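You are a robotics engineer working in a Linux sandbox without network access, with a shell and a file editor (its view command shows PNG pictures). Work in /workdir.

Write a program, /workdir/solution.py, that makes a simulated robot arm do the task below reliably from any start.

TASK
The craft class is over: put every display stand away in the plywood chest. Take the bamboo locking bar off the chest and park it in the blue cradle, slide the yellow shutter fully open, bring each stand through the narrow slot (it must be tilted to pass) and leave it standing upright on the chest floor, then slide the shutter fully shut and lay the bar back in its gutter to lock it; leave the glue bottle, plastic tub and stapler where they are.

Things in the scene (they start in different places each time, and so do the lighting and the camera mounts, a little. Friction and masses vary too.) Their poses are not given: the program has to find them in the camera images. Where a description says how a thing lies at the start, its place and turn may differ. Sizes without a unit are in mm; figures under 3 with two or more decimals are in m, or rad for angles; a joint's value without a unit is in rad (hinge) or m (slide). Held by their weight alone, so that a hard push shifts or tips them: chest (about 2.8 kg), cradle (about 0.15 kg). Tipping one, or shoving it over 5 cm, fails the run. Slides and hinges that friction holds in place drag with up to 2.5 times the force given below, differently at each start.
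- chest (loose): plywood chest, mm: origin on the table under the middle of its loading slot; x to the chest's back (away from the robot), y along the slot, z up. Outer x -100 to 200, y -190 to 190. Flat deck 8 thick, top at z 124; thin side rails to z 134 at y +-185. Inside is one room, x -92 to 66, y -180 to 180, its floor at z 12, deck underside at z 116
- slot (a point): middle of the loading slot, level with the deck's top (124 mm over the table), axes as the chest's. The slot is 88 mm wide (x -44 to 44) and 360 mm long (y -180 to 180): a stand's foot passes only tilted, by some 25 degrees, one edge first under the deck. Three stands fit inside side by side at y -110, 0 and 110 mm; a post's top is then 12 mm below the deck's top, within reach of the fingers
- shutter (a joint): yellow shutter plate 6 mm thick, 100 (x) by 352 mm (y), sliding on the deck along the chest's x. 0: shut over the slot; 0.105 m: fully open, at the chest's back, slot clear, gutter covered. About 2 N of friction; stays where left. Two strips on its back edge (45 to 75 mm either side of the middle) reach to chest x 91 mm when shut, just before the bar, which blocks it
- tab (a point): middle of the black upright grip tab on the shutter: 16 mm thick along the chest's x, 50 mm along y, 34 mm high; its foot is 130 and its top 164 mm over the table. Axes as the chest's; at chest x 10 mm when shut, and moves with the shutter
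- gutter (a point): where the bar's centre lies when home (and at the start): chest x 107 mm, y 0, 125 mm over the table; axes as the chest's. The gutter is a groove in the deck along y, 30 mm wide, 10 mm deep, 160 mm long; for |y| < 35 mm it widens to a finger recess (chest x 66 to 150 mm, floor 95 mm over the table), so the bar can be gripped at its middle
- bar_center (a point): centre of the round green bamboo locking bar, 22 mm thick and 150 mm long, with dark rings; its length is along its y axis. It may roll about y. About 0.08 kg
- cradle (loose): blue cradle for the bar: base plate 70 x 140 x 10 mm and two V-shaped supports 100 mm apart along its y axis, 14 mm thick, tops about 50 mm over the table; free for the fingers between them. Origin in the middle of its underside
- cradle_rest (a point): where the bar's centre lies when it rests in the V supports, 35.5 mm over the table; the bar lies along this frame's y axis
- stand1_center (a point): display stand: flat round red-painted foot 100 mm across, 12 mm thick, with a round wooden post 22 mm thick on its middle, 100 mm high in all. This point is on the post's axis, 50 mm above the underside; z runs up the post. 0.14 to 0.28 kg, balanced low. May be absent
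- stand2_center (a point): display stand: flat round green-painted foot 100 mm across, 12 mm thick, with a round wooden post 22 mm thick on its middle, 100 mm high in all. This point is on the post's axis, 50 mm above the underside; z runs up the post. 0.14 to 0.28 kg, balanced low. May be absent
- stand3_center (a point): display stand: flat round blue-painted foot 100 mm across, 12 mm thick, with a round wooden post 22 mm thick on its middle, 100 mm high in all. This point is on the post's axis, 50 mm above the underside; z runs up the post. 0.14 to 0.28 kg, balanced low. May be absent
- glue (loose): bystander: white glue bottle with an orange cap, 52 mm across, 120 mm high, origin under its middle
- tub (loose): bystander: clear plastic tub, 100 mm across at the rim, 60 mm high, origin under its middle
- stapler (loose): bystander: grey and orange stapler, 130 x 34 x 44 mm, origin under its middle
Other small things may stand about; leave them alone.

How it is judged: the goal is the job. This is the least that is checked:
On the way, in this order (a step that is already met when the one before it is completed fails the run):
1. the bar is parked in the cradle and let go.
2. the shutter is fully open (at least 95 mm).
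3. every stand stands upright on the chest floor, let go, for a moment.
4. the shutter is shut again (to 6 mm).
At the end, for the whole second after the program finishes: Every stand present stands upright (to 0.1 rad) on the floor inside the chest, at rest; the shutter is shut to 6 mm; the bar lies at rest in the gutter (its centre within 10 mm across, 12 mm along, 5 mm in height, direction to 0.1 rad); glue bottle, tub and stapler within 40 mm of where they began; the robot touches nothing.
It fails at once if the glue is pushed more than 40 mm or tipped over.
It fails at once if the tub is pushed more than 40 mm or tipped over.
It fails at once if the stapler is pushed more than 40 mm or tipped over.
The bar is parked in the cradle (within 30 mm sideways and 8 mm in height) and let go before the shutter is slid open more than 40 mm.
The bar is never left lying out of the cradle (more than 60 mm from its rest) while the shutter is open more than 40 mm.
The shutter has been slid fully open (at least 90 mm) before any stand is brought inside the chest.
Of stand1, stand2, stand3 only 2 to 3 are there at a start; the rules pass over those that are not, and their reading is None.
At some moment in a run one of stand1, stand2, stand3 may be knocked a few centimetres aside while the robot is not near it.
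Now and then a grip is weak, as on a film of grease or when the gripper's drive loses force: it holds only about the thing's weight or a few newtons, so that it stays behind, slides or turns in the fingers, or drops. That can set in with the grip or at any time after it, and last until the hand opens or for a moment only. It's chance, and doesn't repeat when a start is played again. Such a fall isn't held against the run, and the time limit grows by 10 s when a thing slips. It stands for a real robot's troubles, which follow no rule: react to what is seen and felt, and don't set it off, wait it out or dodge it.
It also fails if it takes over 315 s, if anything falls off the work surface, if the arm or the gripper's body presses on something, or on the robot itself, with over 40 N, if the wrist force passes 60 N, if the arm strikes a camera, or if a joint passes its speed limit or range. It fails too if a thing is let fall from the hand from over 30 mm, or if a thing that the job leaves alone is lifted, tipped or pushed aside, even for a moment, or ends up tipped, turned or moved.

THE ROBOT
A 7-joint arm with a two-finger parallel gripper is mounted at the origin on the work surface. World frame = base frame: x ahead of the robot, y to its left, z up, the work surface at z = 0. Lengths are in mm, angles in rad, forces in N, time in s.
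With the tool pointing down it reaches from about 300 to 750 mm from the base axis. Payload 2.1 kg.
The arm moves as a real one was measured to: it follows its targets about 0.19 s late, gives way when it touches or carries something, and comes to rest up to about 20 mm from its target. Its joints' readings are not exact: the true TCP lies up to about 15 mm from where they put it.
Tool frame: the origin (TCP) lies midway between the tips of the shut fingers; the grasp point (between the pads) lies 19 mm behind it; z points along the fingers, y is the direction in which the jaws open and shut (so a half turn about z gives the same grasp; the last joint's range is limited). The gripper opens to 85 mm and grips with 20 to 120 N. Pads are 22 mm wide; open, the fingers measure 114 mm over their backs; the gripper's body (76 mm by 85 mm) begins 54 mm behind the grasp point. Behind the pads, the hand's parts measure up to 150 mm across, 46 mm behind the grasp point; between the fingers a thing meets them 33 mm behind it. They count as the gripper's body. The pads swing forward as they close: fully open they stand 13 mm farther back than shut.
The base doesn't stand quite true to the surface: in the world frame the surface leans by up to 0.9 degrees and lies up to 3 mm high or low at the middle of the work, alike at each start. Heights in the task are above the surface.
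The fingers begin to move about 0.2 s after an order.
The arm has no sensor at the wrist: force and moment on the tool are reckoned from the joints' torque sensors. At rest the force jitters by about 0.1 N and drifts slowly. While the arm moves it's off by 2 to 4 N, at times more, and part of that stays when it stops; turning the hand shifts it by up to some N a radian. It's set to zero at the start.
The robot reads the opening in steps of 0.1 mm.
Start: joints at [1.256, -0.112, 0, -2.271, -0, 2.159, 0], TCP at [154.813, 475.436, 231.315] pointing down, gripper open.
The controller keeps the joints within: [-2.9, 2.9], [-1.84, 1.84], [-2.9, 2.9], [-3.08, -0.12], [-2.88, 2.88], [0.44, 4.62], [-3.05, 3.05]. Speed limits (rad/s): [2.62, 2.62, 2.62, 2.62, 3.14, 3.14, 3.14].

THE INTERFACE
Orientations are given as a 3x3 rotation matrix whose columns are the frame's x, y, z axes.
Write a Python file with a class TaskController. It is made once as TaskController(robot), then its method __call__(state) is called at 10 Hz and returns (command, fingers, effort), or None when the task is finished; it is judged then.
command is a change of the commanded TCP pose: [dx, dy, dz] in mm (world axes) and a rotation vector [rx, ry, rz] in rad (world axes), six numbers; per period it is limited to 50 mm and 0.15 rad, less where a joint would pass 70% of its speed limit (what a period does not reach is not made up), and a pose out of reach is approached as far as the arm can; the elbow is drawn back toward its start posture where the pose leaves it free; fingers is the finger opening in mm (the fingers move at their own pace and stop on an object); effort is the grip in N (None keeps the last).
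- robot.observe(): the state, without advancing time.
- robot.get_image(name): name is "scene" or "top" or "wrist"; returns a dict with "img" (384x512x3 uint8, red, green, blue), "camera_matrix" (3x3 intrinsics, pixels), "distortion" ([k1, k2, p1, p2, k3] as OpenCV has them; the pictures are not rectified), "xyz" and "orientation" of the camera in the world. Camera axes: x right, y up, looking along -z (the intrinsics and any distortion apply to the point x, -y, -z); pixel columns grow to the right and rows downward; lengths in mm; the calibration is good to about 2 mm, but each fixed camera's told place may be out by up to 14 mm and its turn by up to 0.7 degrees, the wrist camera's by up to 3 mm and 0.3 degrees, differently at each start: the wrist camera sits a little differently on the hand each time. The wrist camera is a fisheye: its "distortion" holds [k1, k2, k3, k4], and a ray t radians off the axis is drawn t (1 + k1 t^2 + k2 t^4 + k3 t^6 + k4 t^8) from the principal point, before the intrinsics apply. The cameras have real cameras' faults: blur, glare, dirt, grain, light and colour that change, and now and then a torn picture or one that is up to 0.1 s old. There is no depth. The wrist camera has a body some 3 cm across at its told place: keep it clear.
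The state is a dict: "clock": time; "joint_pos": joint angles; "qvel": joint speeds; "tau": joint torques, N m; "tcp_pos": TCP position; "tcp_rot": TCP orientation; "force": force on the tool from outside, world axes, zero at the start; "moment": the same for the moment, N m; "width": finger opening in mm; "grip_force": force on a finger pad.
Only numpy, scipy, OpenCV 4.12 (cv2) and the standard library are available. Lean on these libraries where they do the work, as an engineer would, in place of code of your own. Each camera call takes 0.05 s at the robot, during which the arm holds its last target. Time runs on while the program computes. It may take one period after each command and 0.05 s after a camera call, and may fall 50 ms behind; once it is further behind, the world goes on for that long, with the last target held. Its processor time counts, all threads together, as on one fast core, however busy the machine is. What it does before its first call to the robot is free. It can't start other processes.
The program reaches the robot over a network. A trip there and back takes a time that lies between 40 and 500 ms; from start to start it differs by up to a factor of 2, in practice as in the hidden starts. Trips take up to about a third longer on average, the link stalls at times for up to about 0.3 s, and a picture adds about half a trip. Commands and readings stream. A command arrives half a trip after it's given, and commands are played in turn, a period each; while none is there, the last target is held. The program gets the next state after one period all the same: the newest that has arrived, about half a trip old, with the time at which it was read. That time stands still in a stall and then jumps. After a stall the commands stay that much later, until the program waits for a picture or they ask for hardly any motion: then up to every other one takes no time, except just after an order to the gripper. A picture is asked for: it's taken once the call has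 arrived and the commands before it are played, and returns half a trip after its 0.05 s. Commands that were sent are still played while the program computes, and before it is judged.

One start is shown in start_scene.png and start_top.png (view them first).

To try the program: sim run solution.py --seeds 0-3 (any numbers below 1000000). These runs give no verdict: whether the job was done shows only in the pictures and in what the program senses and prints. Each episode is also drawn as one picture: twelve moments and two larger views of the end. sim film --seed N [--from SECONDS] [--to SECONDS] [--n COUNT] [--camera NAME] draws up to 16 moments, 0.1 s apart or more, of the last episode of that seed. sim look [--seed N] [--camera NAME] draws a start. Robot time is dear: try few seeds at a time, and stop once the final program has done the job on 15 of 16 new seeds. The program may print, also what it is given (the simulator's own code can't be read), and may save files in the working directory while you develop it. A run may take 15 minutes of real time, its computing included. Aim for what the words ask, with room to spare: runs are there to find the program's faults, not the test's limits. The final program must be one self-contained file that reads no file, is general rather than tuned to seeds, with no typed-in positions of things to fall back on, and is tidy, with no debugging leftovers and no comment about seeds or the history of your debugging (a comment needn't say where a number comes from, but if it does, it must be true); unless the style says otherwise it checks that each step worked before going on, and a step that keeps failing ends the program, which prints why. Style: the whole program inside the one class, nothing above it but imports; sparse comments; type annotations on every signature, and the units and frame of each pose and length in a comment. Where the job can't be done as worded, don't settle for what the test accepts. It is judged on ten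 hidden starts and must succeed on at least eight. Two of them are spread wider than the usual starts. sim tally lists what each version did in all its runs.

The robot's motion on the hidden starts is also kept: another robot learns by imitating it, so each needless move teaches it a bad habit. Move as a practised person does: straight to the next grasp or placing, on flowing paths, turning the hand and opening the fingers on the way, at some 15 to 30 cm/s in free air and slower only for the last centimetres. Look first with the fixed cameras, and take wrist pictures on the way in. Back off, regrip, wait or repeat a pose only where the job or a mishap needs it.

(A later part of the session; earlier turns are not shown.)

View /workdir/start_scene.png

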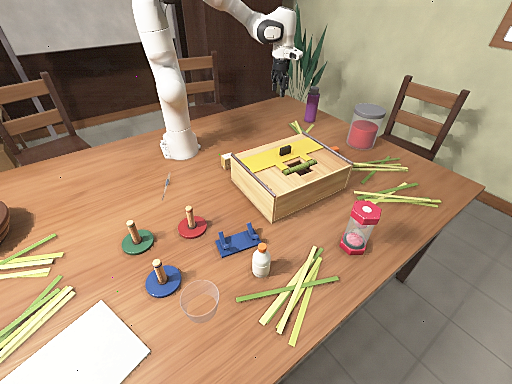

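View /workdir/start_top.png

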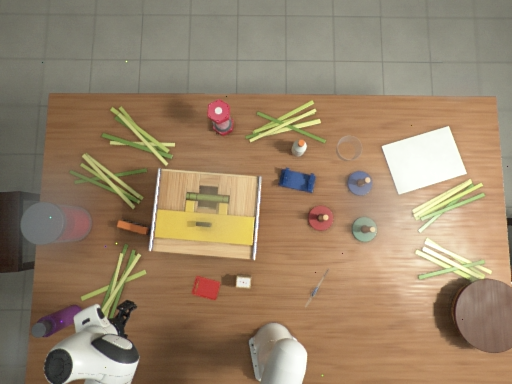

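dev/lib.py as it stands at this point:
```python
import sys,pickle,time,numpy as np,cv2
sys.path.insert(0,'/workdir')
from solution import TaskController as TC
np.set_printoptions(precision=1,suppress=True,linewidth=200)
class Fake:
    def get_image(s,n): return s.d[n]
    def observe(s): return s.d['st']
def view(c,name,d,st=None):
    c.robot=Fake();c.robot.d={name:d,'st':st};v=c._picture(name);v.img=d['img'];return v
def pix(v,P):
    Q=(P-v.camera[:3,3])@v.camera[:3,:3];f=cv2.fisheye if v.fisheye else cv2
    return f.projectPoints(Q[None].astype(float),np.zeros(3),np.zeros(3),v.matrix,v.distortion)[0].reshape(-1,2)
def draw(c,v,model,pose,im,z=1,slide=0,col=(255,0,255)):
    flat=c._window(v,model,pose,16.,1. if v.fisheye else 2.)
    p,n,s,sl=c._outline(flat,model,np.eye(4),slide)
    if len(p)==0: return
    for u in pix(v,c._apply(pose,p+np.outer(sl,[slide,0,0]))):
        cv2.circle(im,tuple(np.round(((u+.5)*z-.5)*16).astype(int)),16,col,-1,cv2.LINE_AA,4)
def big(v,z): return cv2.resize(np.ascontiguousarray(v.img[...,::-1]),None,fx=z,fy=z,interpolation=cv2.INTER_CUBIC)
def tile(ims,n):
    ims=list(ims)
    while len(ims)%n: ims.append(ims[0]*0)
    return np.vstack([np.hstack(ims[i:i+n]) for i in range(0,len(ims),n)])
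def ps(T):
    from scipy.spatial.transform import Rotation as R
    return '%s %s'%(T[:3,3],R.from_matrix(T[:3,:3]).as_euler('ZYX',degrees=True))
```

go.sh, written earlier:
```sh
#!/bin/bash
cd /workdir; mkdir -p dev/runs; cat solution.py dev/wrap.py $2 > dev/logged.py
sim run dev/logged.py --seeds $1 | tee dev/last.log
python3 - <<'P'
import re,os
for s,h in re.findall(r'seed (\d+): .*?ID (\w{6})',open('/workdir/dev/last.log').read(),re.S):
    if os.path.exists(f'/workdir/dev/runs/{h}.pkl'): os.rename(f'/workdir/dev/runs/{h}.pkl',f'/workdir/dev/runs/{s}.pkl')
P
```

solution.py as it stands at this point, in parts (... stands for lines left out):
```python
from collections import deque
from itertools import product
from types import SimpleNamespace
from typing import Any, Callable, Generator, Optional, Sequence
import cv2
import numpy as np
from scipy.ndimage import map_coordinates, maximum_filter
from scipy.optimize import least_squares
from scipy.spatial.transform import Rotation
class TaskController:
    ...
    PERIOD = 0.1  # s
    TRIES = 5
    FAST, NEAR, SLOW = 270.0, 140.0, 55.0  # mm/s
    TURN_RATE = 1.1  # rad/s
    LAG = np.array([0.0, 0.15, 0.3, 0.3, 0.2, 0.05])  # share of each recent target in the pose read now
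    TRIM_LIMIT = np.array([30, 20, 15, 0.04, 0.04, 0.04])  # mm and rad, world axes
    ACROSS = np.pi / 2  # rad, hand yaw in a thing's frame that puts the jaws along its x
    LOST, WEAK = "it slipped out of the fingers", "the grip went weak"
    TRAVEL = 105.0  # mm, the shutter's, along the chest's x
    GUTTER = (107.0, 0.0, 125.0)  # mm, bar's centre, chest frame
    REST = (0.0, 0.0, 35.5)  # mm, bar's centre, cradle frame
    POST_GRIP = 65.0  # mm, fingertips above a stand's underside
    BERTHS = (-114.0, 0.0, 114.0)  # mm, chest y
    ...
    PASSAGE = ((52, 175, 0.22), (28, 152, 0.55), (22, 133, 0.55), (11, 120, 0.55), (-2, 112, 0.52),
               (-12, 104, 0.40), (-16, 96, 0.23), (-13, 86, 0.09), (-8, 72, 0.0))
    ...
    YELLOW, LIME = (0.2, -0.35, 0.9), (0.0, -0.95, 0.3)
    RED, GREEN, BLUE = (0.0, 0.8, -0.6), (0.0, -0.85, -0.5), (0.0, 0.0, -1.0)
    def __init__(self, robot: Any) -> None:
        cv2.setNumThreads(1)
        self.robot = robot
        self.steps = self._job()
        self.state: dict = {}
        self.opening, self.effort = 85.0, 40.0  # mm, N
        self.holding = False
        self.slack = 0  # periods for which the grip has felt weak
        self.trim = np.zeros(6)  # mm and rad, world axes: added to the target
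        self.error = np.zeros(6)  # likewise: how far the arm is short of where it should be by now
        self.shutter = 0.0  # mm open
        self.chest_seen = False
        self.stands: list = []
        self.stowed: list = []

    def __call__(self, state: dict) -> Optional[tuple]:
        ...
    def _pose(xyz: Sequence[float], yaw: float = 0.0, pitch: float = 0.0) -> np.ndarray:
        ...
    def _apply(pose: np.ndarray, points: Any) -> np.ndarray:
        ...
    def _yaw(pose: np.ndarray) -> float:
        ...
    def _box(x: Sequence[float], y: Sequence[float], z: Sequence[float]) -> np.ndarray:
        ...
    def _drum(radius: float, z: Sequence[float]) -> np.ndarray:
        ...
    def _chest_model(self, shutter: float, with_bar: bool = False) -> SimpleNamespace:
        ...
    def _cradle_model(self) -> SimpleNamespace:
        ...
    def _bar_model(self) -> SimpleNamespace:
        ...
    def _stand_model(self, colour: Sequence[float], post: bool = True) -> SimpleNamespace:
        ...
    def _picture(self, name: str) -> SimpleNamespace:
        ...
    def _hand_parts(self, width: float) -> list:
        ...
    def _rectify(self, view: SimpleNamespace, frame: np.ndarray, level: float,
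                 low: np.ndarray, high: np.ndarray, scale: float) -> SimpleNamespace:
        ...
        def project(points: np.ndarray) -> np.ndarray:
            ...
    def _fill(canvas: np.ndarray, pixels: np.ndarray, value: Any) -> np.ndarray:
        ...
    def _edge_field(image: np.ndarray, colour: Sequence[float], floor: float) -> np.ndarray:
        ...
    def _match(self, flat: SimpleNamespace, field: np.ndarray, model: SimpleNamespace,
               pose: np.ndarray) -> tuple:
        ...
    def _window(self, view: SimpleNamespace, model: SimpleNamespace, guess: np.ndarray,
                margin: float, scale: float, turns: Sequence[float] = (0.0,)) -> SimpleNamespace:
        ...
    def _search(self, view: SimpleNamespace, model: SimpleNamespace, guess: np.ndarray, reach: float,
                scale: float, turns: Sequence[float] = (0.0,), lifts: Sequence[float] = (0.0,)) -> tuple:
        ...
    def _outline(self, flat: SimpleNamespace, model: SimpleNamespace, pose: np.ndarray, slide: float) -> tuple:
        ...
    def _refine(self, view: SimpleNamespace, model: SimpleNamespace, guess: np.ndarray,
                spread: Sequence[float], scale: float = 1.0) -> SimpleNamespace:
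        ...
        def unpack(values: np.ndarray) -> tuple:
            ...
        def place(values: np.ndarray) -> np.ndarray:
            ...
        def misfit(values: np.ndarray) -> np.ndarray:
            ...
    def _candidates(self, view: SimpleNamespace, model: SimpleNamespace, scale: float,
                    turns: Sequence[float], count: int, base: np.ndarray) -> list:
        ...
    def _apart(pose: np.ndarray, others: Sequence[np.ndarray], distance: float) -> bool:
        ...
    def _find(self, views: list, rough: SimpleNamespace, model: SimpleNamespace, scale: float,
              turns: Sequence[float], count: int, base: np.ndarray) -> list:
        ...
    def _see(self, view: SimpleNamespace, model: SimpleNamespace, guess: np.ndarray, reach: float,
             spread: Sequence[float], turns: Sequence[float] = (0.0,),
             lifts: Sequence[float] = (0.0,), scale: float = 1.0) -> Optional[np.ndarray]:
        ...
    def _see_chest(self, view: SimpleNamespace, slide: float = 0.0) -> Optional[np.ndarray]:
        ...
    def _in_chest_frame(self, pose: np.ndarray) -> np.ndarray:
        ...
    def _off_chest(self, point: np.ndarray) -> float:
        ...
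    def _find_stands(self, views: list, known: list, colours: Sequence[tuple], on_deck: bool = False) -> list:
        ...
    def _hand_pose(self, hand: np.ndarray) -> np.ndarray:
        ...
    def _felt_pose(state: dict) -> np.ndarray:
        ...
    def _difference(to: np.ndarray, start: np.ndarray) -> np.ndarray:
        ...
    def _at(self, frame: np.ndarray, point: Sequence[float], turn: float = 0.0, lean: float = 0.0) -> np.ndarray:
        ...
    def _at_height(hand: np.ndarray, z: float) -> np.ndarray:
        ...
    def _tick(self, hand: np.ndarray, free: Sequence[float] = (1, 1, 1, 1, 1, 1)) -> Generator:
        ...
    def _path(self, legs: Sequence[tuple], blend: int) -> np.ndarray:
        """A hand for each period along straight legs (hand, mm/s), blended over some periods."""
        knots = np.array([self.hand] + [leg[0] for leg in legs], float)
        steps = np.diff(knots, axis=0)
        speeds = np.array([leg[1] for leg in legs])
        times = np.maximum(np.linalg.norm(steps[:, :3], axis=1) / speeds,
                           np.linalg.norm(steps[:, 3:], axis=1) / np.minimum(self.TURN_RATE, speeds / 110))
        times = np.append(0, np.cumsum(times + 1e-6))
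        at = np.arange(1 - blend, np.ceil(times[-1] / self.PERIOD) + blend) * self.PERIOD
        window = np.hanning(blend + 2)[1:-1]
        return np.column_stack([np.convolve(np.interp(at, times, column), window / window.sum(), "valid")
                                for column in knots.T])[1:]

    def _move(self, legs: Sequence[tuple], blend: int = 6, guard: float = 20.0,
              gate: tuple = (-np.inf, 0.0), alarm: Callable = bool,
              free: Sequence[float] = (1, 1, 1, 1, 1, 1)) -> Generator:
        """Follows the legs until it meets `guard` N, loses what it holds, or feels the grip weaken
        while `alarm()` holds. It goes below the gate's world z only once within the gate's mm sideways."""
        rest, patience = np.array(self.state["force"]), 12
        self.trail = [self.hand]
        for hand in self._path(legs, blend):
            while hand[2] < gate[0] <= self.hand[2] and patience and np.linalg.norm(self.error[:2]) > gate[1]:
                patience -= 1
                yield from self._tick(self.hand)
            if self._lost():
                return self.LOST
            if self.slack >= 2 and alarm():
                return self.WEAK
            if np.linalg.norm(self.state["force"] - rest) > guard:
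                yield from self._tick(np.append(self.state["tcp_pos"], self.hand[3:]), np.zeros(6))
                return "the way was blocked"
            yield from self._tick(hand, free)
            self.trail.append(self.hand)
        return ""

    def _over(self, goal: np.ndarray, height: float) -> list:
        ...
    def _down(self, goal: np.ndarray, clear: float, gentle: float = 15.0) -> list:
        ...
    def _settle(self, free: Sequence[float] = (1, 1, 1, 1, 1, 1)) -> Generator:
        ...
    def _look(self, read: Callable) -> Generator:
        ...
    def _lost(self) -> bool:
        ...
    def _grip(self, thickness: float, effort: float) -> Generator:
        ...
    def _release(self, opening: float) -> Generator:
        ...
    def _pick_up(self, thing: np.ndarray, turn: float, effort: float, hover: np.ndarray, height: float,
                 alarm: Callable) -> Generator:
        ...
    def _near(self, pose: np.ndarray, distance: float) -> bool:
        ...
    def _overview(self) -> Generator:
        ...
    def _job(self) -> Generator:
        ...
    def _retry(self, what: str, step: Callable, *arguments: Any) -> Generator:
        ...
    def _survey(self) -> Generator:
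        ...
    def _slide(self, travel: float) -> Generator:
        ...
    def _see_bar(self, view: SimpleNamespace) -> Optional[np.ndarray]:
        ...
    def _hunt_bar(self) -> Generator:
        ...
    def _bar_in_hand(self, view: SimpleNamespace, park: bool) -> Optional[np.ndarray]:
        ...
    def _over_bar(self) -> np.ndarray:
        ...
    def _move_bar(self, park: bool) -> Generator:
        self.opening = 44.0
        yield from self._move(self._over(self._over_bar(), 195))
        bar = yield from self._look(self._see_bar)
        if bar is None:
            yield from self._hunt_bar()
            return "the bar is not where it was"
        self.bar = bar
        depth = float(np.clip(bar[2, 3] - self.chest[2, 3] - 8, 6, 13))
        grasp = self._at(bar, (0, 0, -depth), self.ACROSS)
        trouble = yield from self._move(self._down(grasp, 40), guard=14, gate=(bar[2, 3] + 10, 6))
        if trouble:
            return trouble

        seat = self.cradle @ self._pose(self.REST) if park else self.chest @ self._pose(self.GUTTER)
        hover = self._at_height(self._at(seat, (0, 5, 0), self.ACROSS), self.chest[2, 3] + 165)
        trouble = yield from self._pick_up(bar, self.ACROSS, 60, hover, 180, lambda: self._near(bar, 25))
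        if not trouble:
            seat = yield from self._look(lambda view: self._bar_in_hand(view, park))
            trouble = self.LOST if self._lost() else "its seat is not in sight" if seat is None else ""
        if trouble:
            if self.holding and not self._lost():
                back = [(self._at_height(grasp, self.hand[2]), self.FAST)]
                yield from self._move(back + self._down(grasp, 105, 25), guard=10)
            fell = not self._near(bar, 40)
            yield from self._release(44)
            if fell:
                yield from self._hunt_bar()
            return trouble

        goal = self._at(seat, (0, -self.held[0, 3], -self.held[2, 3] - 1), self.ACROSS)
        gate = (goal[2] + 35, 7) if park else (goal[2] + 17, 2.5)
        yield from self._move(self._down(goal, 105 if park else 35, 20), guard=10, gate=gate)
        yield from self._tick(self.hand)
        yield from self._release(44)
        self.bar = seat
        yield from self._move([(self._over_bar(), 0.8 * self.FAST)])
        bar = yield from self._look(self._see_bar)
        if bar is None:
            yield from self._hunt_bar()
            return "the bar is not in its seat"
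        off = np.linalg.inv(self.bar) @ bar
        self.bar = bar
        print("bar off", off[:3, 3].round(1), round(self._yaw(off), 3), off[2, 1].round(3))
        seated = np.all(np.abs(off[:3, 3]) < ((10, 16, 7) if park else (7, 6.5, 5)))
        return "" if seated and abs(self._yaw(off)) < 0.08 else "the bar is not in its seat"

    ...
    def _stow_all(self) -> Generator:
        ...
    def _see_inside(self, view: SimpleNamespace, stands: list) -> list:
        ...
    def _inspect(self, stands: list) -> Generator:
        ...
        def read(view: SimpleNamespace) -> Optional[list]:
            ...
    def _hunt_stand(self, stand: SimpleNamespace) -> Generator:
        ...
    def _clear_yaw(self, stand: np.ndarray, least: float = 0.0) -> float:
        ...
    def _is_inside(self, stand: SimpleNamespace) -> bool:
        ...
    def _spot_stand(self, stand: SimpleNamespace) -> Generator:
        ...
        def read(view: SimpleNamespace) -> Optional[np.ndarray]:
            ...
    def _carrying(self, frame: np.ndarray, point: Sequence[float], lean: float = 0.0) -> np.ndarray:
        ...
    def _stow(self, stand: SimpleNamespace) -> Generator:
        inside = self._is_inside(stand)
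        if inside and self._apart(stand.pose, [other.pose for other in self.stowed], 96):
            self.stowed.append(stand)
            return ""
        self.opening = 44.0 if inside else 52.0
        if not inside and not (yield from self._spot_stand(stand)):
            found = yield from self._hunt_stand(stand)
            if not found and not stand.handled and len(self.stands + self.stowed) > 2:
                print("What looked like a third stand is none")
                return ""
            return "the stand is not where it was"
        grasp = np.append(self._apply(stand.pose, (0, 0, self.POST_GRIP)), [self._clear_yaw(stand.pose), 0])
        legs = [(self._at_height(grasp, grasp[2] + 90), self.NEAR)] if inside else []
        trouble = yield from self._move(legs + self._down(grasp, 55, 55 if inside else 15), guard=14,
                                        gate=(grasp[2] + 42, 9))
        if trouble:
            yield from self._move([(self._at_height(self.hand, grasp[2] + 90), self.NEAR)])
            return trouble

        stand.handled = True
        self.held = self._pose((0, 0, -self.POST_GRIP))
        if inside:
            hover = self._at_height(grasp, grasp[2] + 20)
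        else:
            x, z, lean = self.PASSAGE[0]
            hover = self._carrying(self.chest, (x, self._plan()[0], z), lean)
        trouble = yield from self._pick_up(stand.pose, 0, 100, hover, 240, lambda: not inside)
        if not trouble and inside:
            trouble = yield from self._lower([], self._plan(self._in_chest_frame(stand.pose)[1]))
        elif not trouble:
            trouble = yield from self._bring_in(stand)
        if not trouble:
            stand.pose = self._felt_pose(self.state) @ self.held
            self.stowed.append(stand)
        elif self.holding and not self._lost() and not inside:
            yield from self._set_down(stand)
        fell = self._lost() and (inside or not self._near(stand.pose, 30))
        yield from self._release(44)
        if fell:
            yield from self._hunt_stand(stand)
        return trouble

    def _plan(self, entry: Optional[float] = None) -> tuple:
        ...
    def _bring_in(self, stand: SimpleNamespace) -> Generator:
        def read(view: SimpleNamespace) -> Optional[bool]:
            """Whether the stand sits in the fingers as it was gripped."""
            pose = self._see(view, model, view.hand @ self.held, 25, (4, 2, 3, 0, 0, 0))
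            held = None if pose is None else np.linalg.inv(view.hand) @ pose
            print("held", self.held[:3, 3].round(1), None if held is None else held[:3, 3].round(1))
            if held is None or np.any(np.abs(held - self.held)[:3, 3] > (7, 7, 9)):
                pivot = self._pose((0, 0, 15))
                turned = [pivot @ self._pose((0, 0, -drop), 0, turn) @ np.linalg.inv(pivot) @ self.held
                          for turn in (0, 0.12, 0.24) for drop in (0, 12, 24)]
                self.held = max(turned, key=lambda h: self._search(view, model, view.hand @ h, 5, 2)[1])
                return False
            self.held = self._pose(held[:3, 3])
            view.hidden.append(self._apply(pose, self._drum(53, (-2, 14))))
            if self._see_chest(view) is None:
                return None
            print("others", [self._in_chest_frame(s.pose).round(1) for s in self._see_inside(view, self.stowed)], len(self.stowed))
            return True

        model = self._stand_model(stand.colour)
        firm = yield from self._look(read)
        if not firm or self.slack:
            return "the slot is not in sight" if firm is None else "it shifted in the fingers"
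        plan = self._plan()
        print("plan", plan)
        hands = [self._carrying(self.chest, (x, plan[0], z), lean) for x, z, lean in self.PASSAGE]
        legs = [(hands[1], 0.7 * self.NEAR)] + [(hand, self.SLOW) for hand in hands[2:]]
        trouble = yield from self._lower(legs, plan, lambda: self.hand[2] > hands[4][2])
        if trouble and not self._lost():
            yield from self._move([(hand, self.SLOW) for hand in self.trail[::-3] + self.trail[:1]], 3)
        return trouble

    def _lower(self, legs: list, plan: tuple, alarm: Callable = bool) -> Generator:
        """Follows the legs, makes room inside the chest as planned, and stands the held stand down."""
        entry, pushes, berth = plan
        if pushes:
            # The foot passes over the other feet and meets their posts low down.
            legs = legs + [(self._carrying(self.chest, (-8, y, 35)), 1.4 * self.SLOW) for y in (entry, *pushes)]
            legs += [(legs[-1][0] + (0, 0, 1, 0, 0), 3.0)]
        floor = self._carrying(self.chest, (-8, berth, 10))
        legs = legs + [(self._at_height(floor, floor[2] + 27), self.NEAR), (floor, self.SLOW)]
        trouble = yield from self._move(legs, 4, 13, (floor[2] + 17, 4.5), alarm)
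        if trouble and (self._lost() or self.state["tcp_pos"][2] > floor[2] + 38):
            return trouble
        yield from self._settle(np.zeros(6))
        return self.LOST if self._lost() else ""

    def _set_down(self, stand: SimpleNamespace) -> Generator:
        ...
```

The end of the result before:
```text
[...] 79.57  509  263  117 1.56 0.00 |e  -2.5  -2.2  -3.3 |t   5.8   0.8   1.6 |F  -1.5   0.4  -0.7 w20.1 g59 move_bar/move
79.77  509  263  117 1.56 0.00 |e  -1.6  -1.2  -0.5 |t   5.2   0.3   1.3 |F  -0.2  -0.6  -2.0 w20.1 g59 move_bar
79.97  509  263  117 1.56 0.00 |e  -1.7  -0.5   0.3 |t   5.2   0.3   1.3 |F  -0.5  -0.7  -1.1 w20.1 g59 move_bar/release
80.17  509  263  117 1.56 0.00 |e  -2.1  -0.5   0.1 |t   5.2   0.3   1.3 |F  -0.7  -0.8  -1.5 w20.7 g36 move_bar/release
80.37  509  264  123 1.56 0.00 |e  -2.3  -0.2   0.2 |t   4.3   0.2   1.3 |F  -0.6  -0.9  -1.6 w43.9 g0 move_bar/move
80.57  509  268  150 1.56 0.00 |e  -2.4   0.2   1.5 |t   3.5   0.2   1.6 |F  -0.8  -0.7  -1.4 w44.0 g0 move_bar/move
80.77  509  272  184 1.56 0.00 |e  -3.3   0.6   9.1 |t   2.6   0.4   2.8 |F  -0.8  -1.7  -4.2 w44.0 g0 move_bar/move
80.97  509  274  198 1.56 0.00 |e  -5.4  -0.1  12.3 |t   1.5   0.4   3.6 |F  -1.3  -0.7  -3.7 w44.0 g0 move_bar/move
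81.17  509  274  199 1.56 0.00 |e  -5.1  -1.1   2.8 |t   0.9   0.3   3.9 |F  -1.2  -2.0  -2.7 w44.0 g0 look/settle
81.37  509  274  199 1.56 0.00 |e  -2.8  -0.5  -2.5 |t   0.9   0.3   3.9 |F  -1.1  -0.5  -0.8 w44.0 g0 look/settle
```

```bash
cd /workdir; python3 - <<'E'
s=open('solution.py').read()
def rep(a,b):
    global s
    assert s.count(a)==1,a
    s=s.replace(a,b)
rep('''        rest, patience = np.array(self.state["force"]), 12
        self.trail = [self.hand]
        for hand in self._path(legs, blend):
            while hand[2] < gate[0] <= self.hand[2] and patience and np.linalg.norm(self.error[:2]) > gate[1]:
                patience -= 1
                yield from self._tick(self.hand)
            if self._lost():''','''        path, rest = self._path(legs, blend), np.array(self.state["force"])
        progress, rate, patience = 0.0, 1.0, 15
        self.trail = [self.hand]
        while progress < len(path) - 1:
            rate, above = min(rate + 0.35, 1.0), self.hand[2] - gate[0]
            if 0 < above < 25 and patience and np.linalg.norm(self.error[:2]) > gate[1]:
                rate, patience = min(rate, above / 25), patience - 1
            progress += rate
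            hand = np.array([np.interp(progress, np.arange(len(path)), column) for column in path.T])
            if self._lost():''')
rep("for column in knots.T])[1:]","for column in knots.T])")
rep("legs = [(hands[1], 0.7 * self.NEAR)]","legs = [(hands[1], 0.5 * self.NEAR)]")
rep("(-8, berth, 10))","(-8, berth, 8))")
rep("floor[2] + 27), self.NEAR)","floor[2] + 29), self.NEAR)")
rep("(floor[2] + 17, 4.5)","(floor[2] + 18, 5)")
rep("(goal[2] + 17, 2.5)","(goal[2] + 13, 2.5)")
rep("(goal[2] + 35, 7)","(goal[2] + 25, 7)")
rep("gate=(grasp[2] + 42, 9)","gate=(grasp[2] + 36, 9)")
open('solution.py','w').write(s)
E
cd dev; python3 - <<'E'
from lib import *
c=TC(None);ims=[]
for sd in range(4):
    log,pics,fits=pickle.load(open(f'runs/{sd}.pkl','rb'))
    for k in (2,len(pics)-1):
        F=[x for x in fits if x[0]==k];ch=F[-2][3].pose;print(sd,k,ps(np.linalg.inv(ch@c._pose(c.GUTTER))@F[-1][3].pose))
        n,d,o=pics[k];v=view(c,n,d,o);fl=c._rectify(v,ch,124,np.array([75,-100]),np.array([140,100]),.25)
        im=(cv2.cvtColor(fl.lab,cv2.COLOR_Lab2BGR)*255).astype('u1');cv2.rectangle(im,(68,80),(188,720),(255,0,255));ims.append(im)
cv2.imwrite('w.png',tile(ims,8))
E
```

View /workdir/dev/w.png

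```text
0 2 [-0.5  2.2 -0.5] [ 0.1 -0.   0.1]
0 16 [ 1.7 -3.4 -1.1] [ 0.2  0.  -0. ]
1 2 [-0.  -0.2  0.1] [ 0.  -0.   0.2]
1 16 [ 2.6 -2.4 -0.6] [ 0.1  0.  -0. ]
2 2 [-0.2  1.4 -0.8] [-0.1  0.   0.1]
2 16 [ 1.5 -2.3 -1.1] [ 0.1 -0.   0.2]
3 2 [-0.2 -0.1 -0.7] [ 0.  0. -0.]
3 16 [ 3.5 -1.  -0.8] [ 0.1 -0.   0.2]
```

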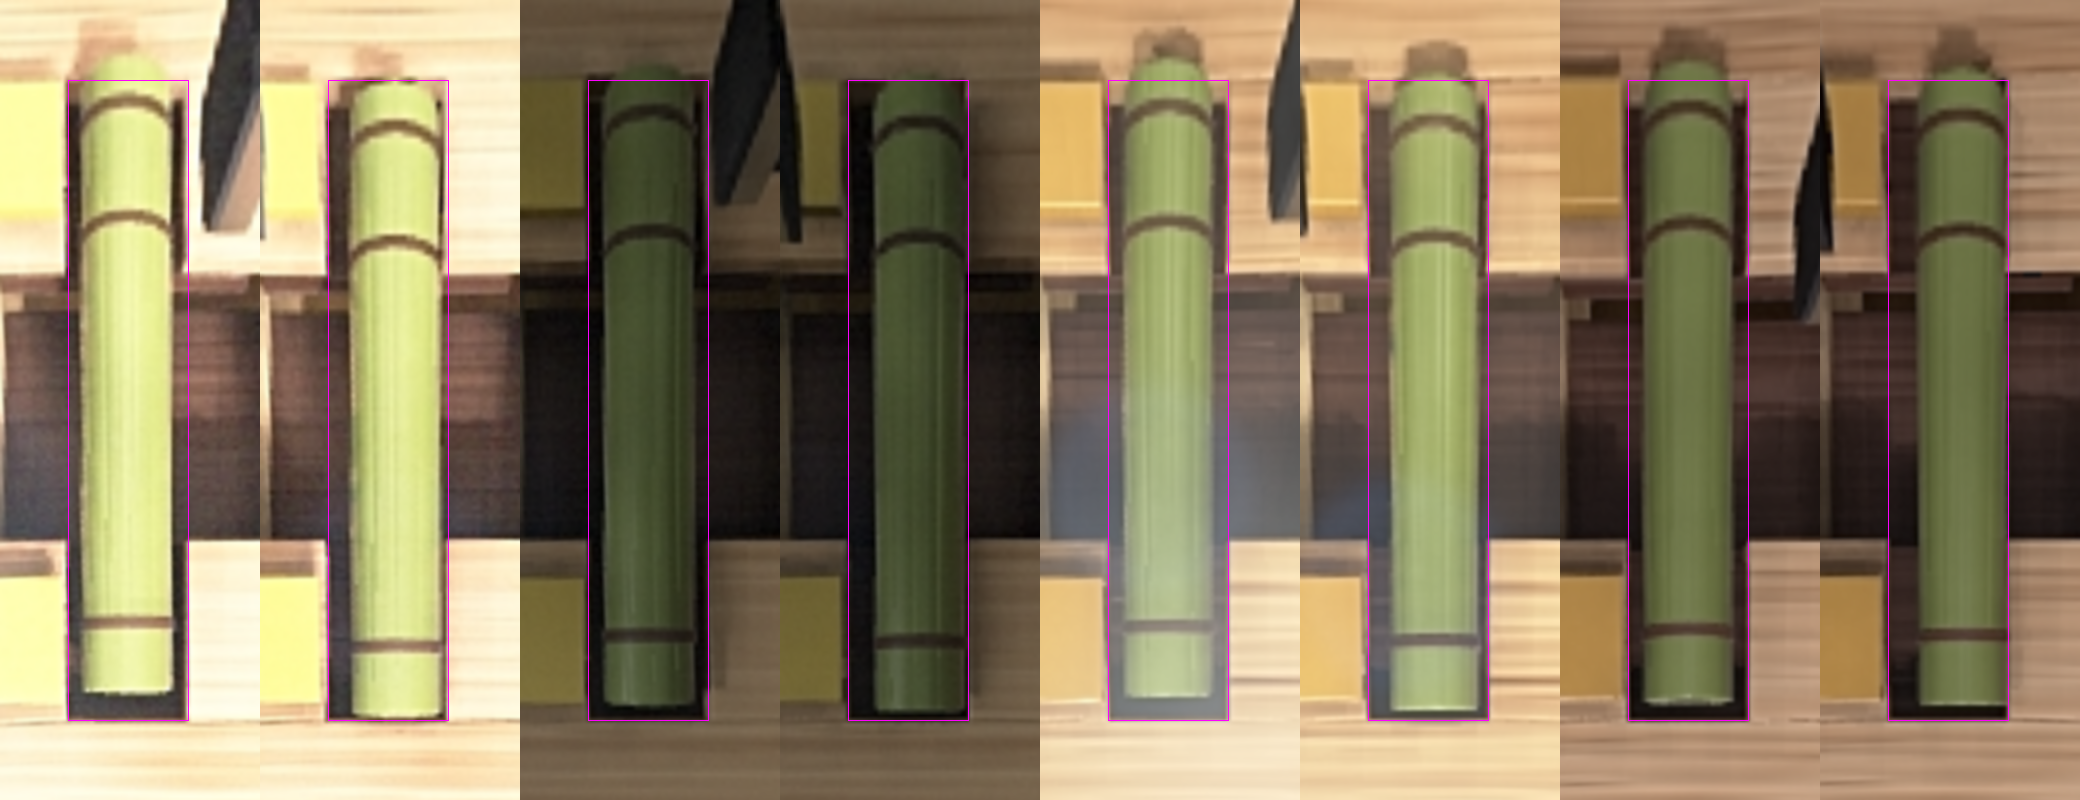

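```bash
cd /workdir/dev; python3 - <<'E'
from lib import *
c=TC(None);ims=[]
for sd in range(4):
    log,pics,fits=pickle.load(open(f'runs/{sd}.pkl','rb'))
    k=len(pics)-2;F=[x for x in fits if x[0]==k];n,d,o=pics[k];v=view(c,n,d,o);H=np.linalg.inv(v.hand)
    ch=F[-1][3].pose@c._pose(c.GUTTER);held=H@F[0][3].pose
    pk=[x for x in fits if x[0]==k-1][-1][3].pose
    g=[l for l in log if l['w'].endswith('grip')][-1]['st'];r=[l for l in log if l['w'].endswith('release')][-2]['st']
    fin=[x for x in fits if x[0]==k+1]
    print(sd,'grip-time',(np.linalg.inv(c._felt_pose(g))@pk)[:3,3],'seen',ps(held),'predicted at release',(np.linalg.inv(ch)@c._felt_pose(r)@held)[:3,3],'final in hover frame',(np.linalg.inv(ch)@fin[-1][3].pose)[:3,3])
    im=big(v,5);draw(c,v,F[0][1],F[0][3].pose,im,5);ims.append(im[520:1100,1020:1500])
cv2.imwrite('w.png',tile(ims,4))
E
```

View /workdir/dev/w.png

```text
0 grip-time [ 0.6  1.4 11.6] seen [ 6.4  2.2 10.3] [-89.3   0.   -0.2] predicted at release [-0.5 -0.7 -0.5] final in hover frame [ 2.5 -3.5 -1.4]
1 grip-time [-0.2 -1.3 10.8] seen [ 4.6 -0.8  9.7] [-89.7  -0.    0. ] predicted at release [ 1.9  0.3 -0.2] final in hover frame [ 3.  -2.8 -0.6]
2 grip-time [-0.9  1.7 11.9] seen [ 4.   1.8 10.3] [-89.4   0.   -0.3] predicted at release [ 2.  -0.2 -0.7] final in hover frame [ 2.  -2.6 -1.4]
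3 grip-time [-0.6  2.4 12.7] seen [ 3.1  1.4 11.5] [-89.6   0.   -0.3] predicted at release [ 0.9  0.5 -1.1] final in hover frame [ 4.1 -1.1 -1.1]
```

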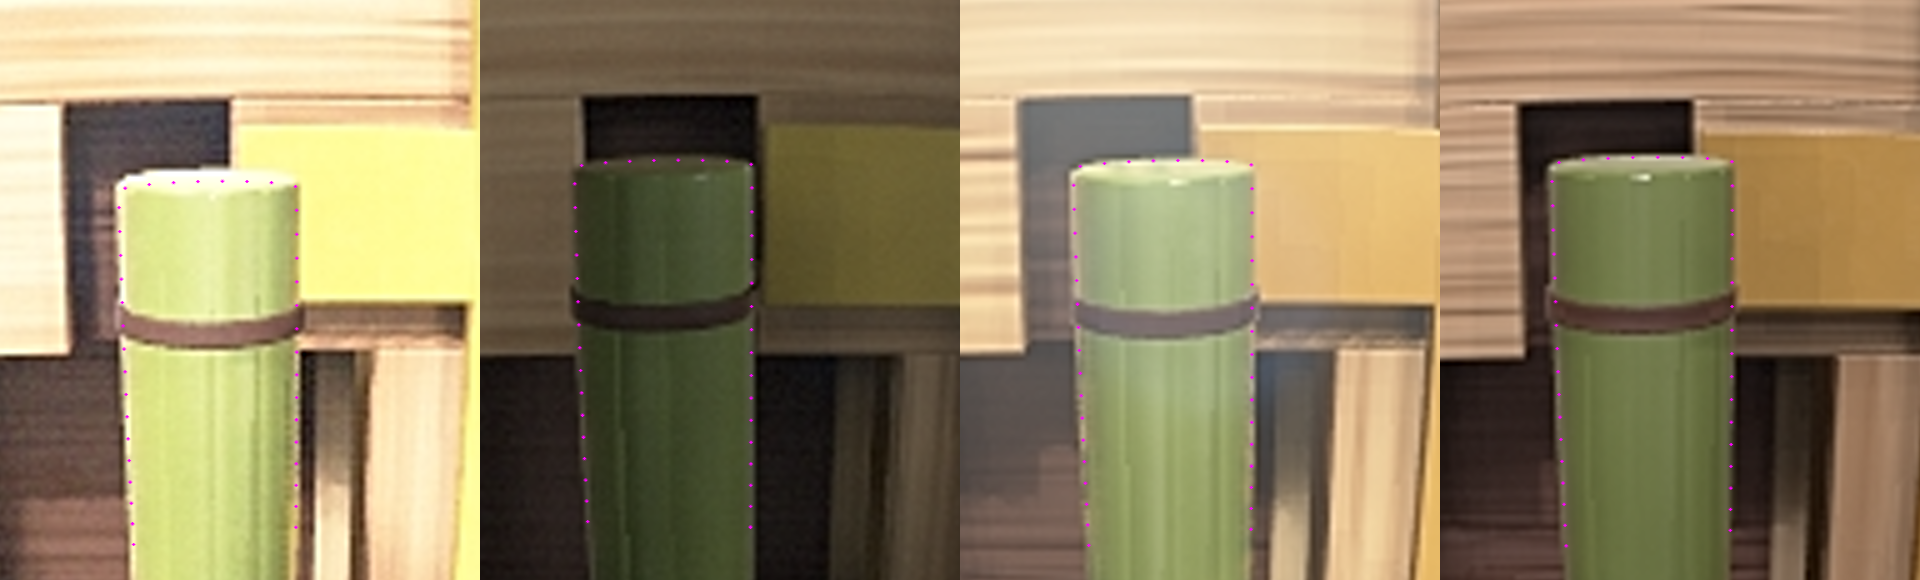

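```bash
cd /workdir; python3 - <<'E'
s=open('solution.py').read()
def rep(a,b):
    global s
    assert s.count(a)==1,a
    s=s.replace(a,b)
rep("hover = self._at_height(self._at(seat, (0, 5, 0), self.ACROSS), self.chest[2, 3] + 165)","hover = self._at_height(self._at(seat, (0, 0, 0), self.ACROSS), self.chest[2, 3] + (165 if park else 152))")
rep("(0, -self.held[0, 3], -self.held[2, 3] - 1)","(0, self.aim - self.held[0, 3], -self.held[2, 3] - 1)")
rep("self._down(goal, 105 if park else 35, 20)","self._down(goal, 105 if park else 28, 20)")
rep('''        seated = np.all(np.abs(off[:3, 3]) < ((10, 16, 7) if park else (7, 6.5, 5)))
        return "" if seated and abs(self._yaw(off)) < 0.08 else "the bar is not in its seat"
''','''        if np.all(np.abs(off[:3, 3]) < ((10, 16, 7) if park else (7, 4.6, 5))) and abs(self._yaw(off)) < 0.08:
            return ""
        if not park and abs(off[1, 3]) < 10:
            self.aim -= 0.5 * off[1, 3]
        return "the bar is not in its seat"
''')
rep('''        self.chest_seen = False
''','''        self.aim = 0.0  # mm along the gutter, learnt from a placing that missed
        self.chest_seen = False
''')
open('solution.py','w').write(s)
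E
cat > dev/inj.py <<'E'

_Logged = TaskController
class TaskController(_Logged):
    """dev only: opens the fingers for a moment at chosen places, once each"""
    PLANS = {
     '95a402': [('bar',-120,999),('stand',-300,999),('stand',-150,999)],          # 0
     '9f92a7': [('bar',-260,999),('stand',-200,999),('pass',0,215)],          # 1
     '1728e8': [('stand',-230,999),('pass',0,190),('pass',0,175)],    # 2
     '2013c2': [('bar',-200,999),('stand',-130,999),('pass',0,182),('pass',0,160)],    # 3
    }
    def __call__(s, st):
        r=super().__call__(st)
        if r is None or not hasattr(s,'chest'): return r
        if not hasattr(s,'_todo'): s._todo=list(s.PLANS.get(s._id,[])); s._open=0; s._n=0
        w=s._log[-1]['w']; p=s._apply(np.linalg.inv(s.chest),st['tcp_pos'])
        if s._todo and s.holding and not s._open and s.slack==0:
            k,y,z=s._todo[0]
            hit=(k=='bar' and 'move_bar' in w and 'pick_up/move' in w and p[1]<y and p[2]>150 and s.shutter<5) or \
                (k=='stand' and 'stow/pick_up/move' in w and p[1]>y and p[2]>200 and s._off_chest(s.stands and min(s.stands,key=lambda t:s._off_chest(t.pose[:3,3])).pose[:3,3])>0 and not s._near(min(s.stands,key=lambda t:s._off_chest(t.pose[:3,3])).pose,15)) or \
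                (k=='pass' and 'lower/move' in w and p[2]<z)
            if hit: s._open=2; print('INJECT',s._todo.pop(0),'%.1f'%st['clock'],p.round())
        if s._open: s._open-=1; return r[0],30.0,r[2]
        return r
E
time dev/go.sh 0-3 dev/inj.py | grep -v -e held -e plan -e others
```

```text
seed 0: ran (99.8 s, 15.27 s of it while the program computed)
  peaks (forces smoothed over 0.04 s; joint_speed as a share of its limit): {'wrist_N': 18.77, 'joint_speed': 0.4}
  printed:
    INJECT ('bar', -120, 999) 8.2 [ 156. -122.  171.]
    11.1 s, trying to park the bar in the cradle: it slipped out of the fingers
    bar off [-0.2 -4.9 -0.6] -0.001 0.002
    INJECT ('stand', -300, 999) 45.9 [ 135. -297.  232.]
    53.2 s, trying to stow a stand: the grip went weak
    58.0 s, trying to stow a stand: the stand is not where it was
    79.9 s, trying to stow a stand: the stand is not where it was
    88.4 s, trying to stow a stand: the way was blocked
    91.6 s, trying to stow a stand: the fingers missed it
    95.0 s, trying to stow a stand: the fingers missed it
    98.3 s, trying to stow a stand: the fingers missed it
    Stopped at 98.3 s: could not stow a stand
    ID 95a402
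seed 1: ran (29.72 s, 10.29 s of it while the program computed)
  peaks (forces smoothed over 0.04 s; joint_speed as a share of its limit): {'wrist_N': 22.34, 'joint_speed': 0.25}
  printed:
    INJECT ('bar', -260, 999) 8.6 [  68. -273.  163.]
    12.0 s, trying to park the bar in the cradle: it slipped out of the fingers
    23.4 s, trying to park the bar in the cradle: the way was blocked
    25.2 s, trying to park the bar in the cradle: the way was blocked
    26.8 s, trying to park the bar in the cradle: the way was blocked
    28.4 s, trying to park the bar in the cradle: the way was blocked
    Stopped at 28.4 s: could not park the bar in the cradle
    ID 9f92a7
seed 2: ran (95.93 s, 7.08 s of it while the program computed)
  peaks (forces smoothed over 0.04 s; joint_speed as a share of its limit): {'wrist_N': 13.11, 'joint_speed': 0.41}
  printed:
    7.7 s: the grip went weak, gripping anew
    8.6 s, trying to park the bar in the cradle: it slipped out of the fingers
    bar off [ 0.5 -3.8 -0.4] 0.007 0.002
    INJECT ('stand', -230, 999) 31.4 [  24. -222.  233.]
    37.4 s, trying to stow a stand: it shifted in the fingers
    43.5 s: the grip went weak, gripping anew
    INJECT ('pass', 0, 190) 51.0 [-22.  -2. 190.]
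    57.0 s, trying to stow a stand: it slipped out of the fingers
    INJECT ('pass', 0, 175) 70.1 [-40. 112. 173.]
    76.2 s, trying to stow a stand: it slipped out of the fingers
    inside [array([ -35.1, -113.7,    9.4]), array([-25.8,  15.5,   9.5]), array([-14.7, 130.2,   8.2])] 3
    bar off [ 3.  -2.1 -0.9] -0.001 0.001
    ID 1728e8
seed 3: ran (129.11 s, 18.91 s of it while the program computed)
  peaks (forces smoothed over 0.04 s; joint_speed as a share of its limit): {'wrist_N': 23.43, 'joint_speed': 0.43}
  printed:
    INJECT ('bar', -200, 999) 8.6 [ 130. -226.  164.]
    12.0 s, trying to park the bar in the cradle: it slipped out of the fingers
    bar off [-0.6  0.2 -0.9] 0.002 0.001
    39.3 s: the grip went weak, gripping anew
    INJECT ('stand', -130, 999) 43.6 [  21. -128.  237.]
    46.3 s, trying to stow a stand: it shifted in the fingers
    INJECT ('pass', 0, 182) 58.1 [ -28. -106.  180.]
    65.3 s, trying to stow a stand: it slipped out of the fingers
    72.1 s, trying to stow a stand: the stand is not where it was
    78.6 s, trying to stow a stand: the stand is not where it was
    What looked like a third stand is none
    INJECT ('pass', 0, 160) 100.1 [-27.   6. 159.]
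    106.2 s, trying to stow a stand: it slipped out of the fingers
    inside [array([ 8.4, -9.8, 10.5])] 2
    bar off [ 3.7 -0.9 -0.9] 0.001 0.002
    ID 2013c2
seed 0 drawn, picture: /workdir/pics/film_42_0.png
seed 1 drawn, picture: /workdir/pics/film_42_1.png
seed 2 drawn, picture: /workdir/pics/film_42_2.png
seed 3 drawn, picture: /workdir/pics/film_42_3.png
4 run

real	2m38.704s
user	0m0.084s
sys	0m0.012s
```

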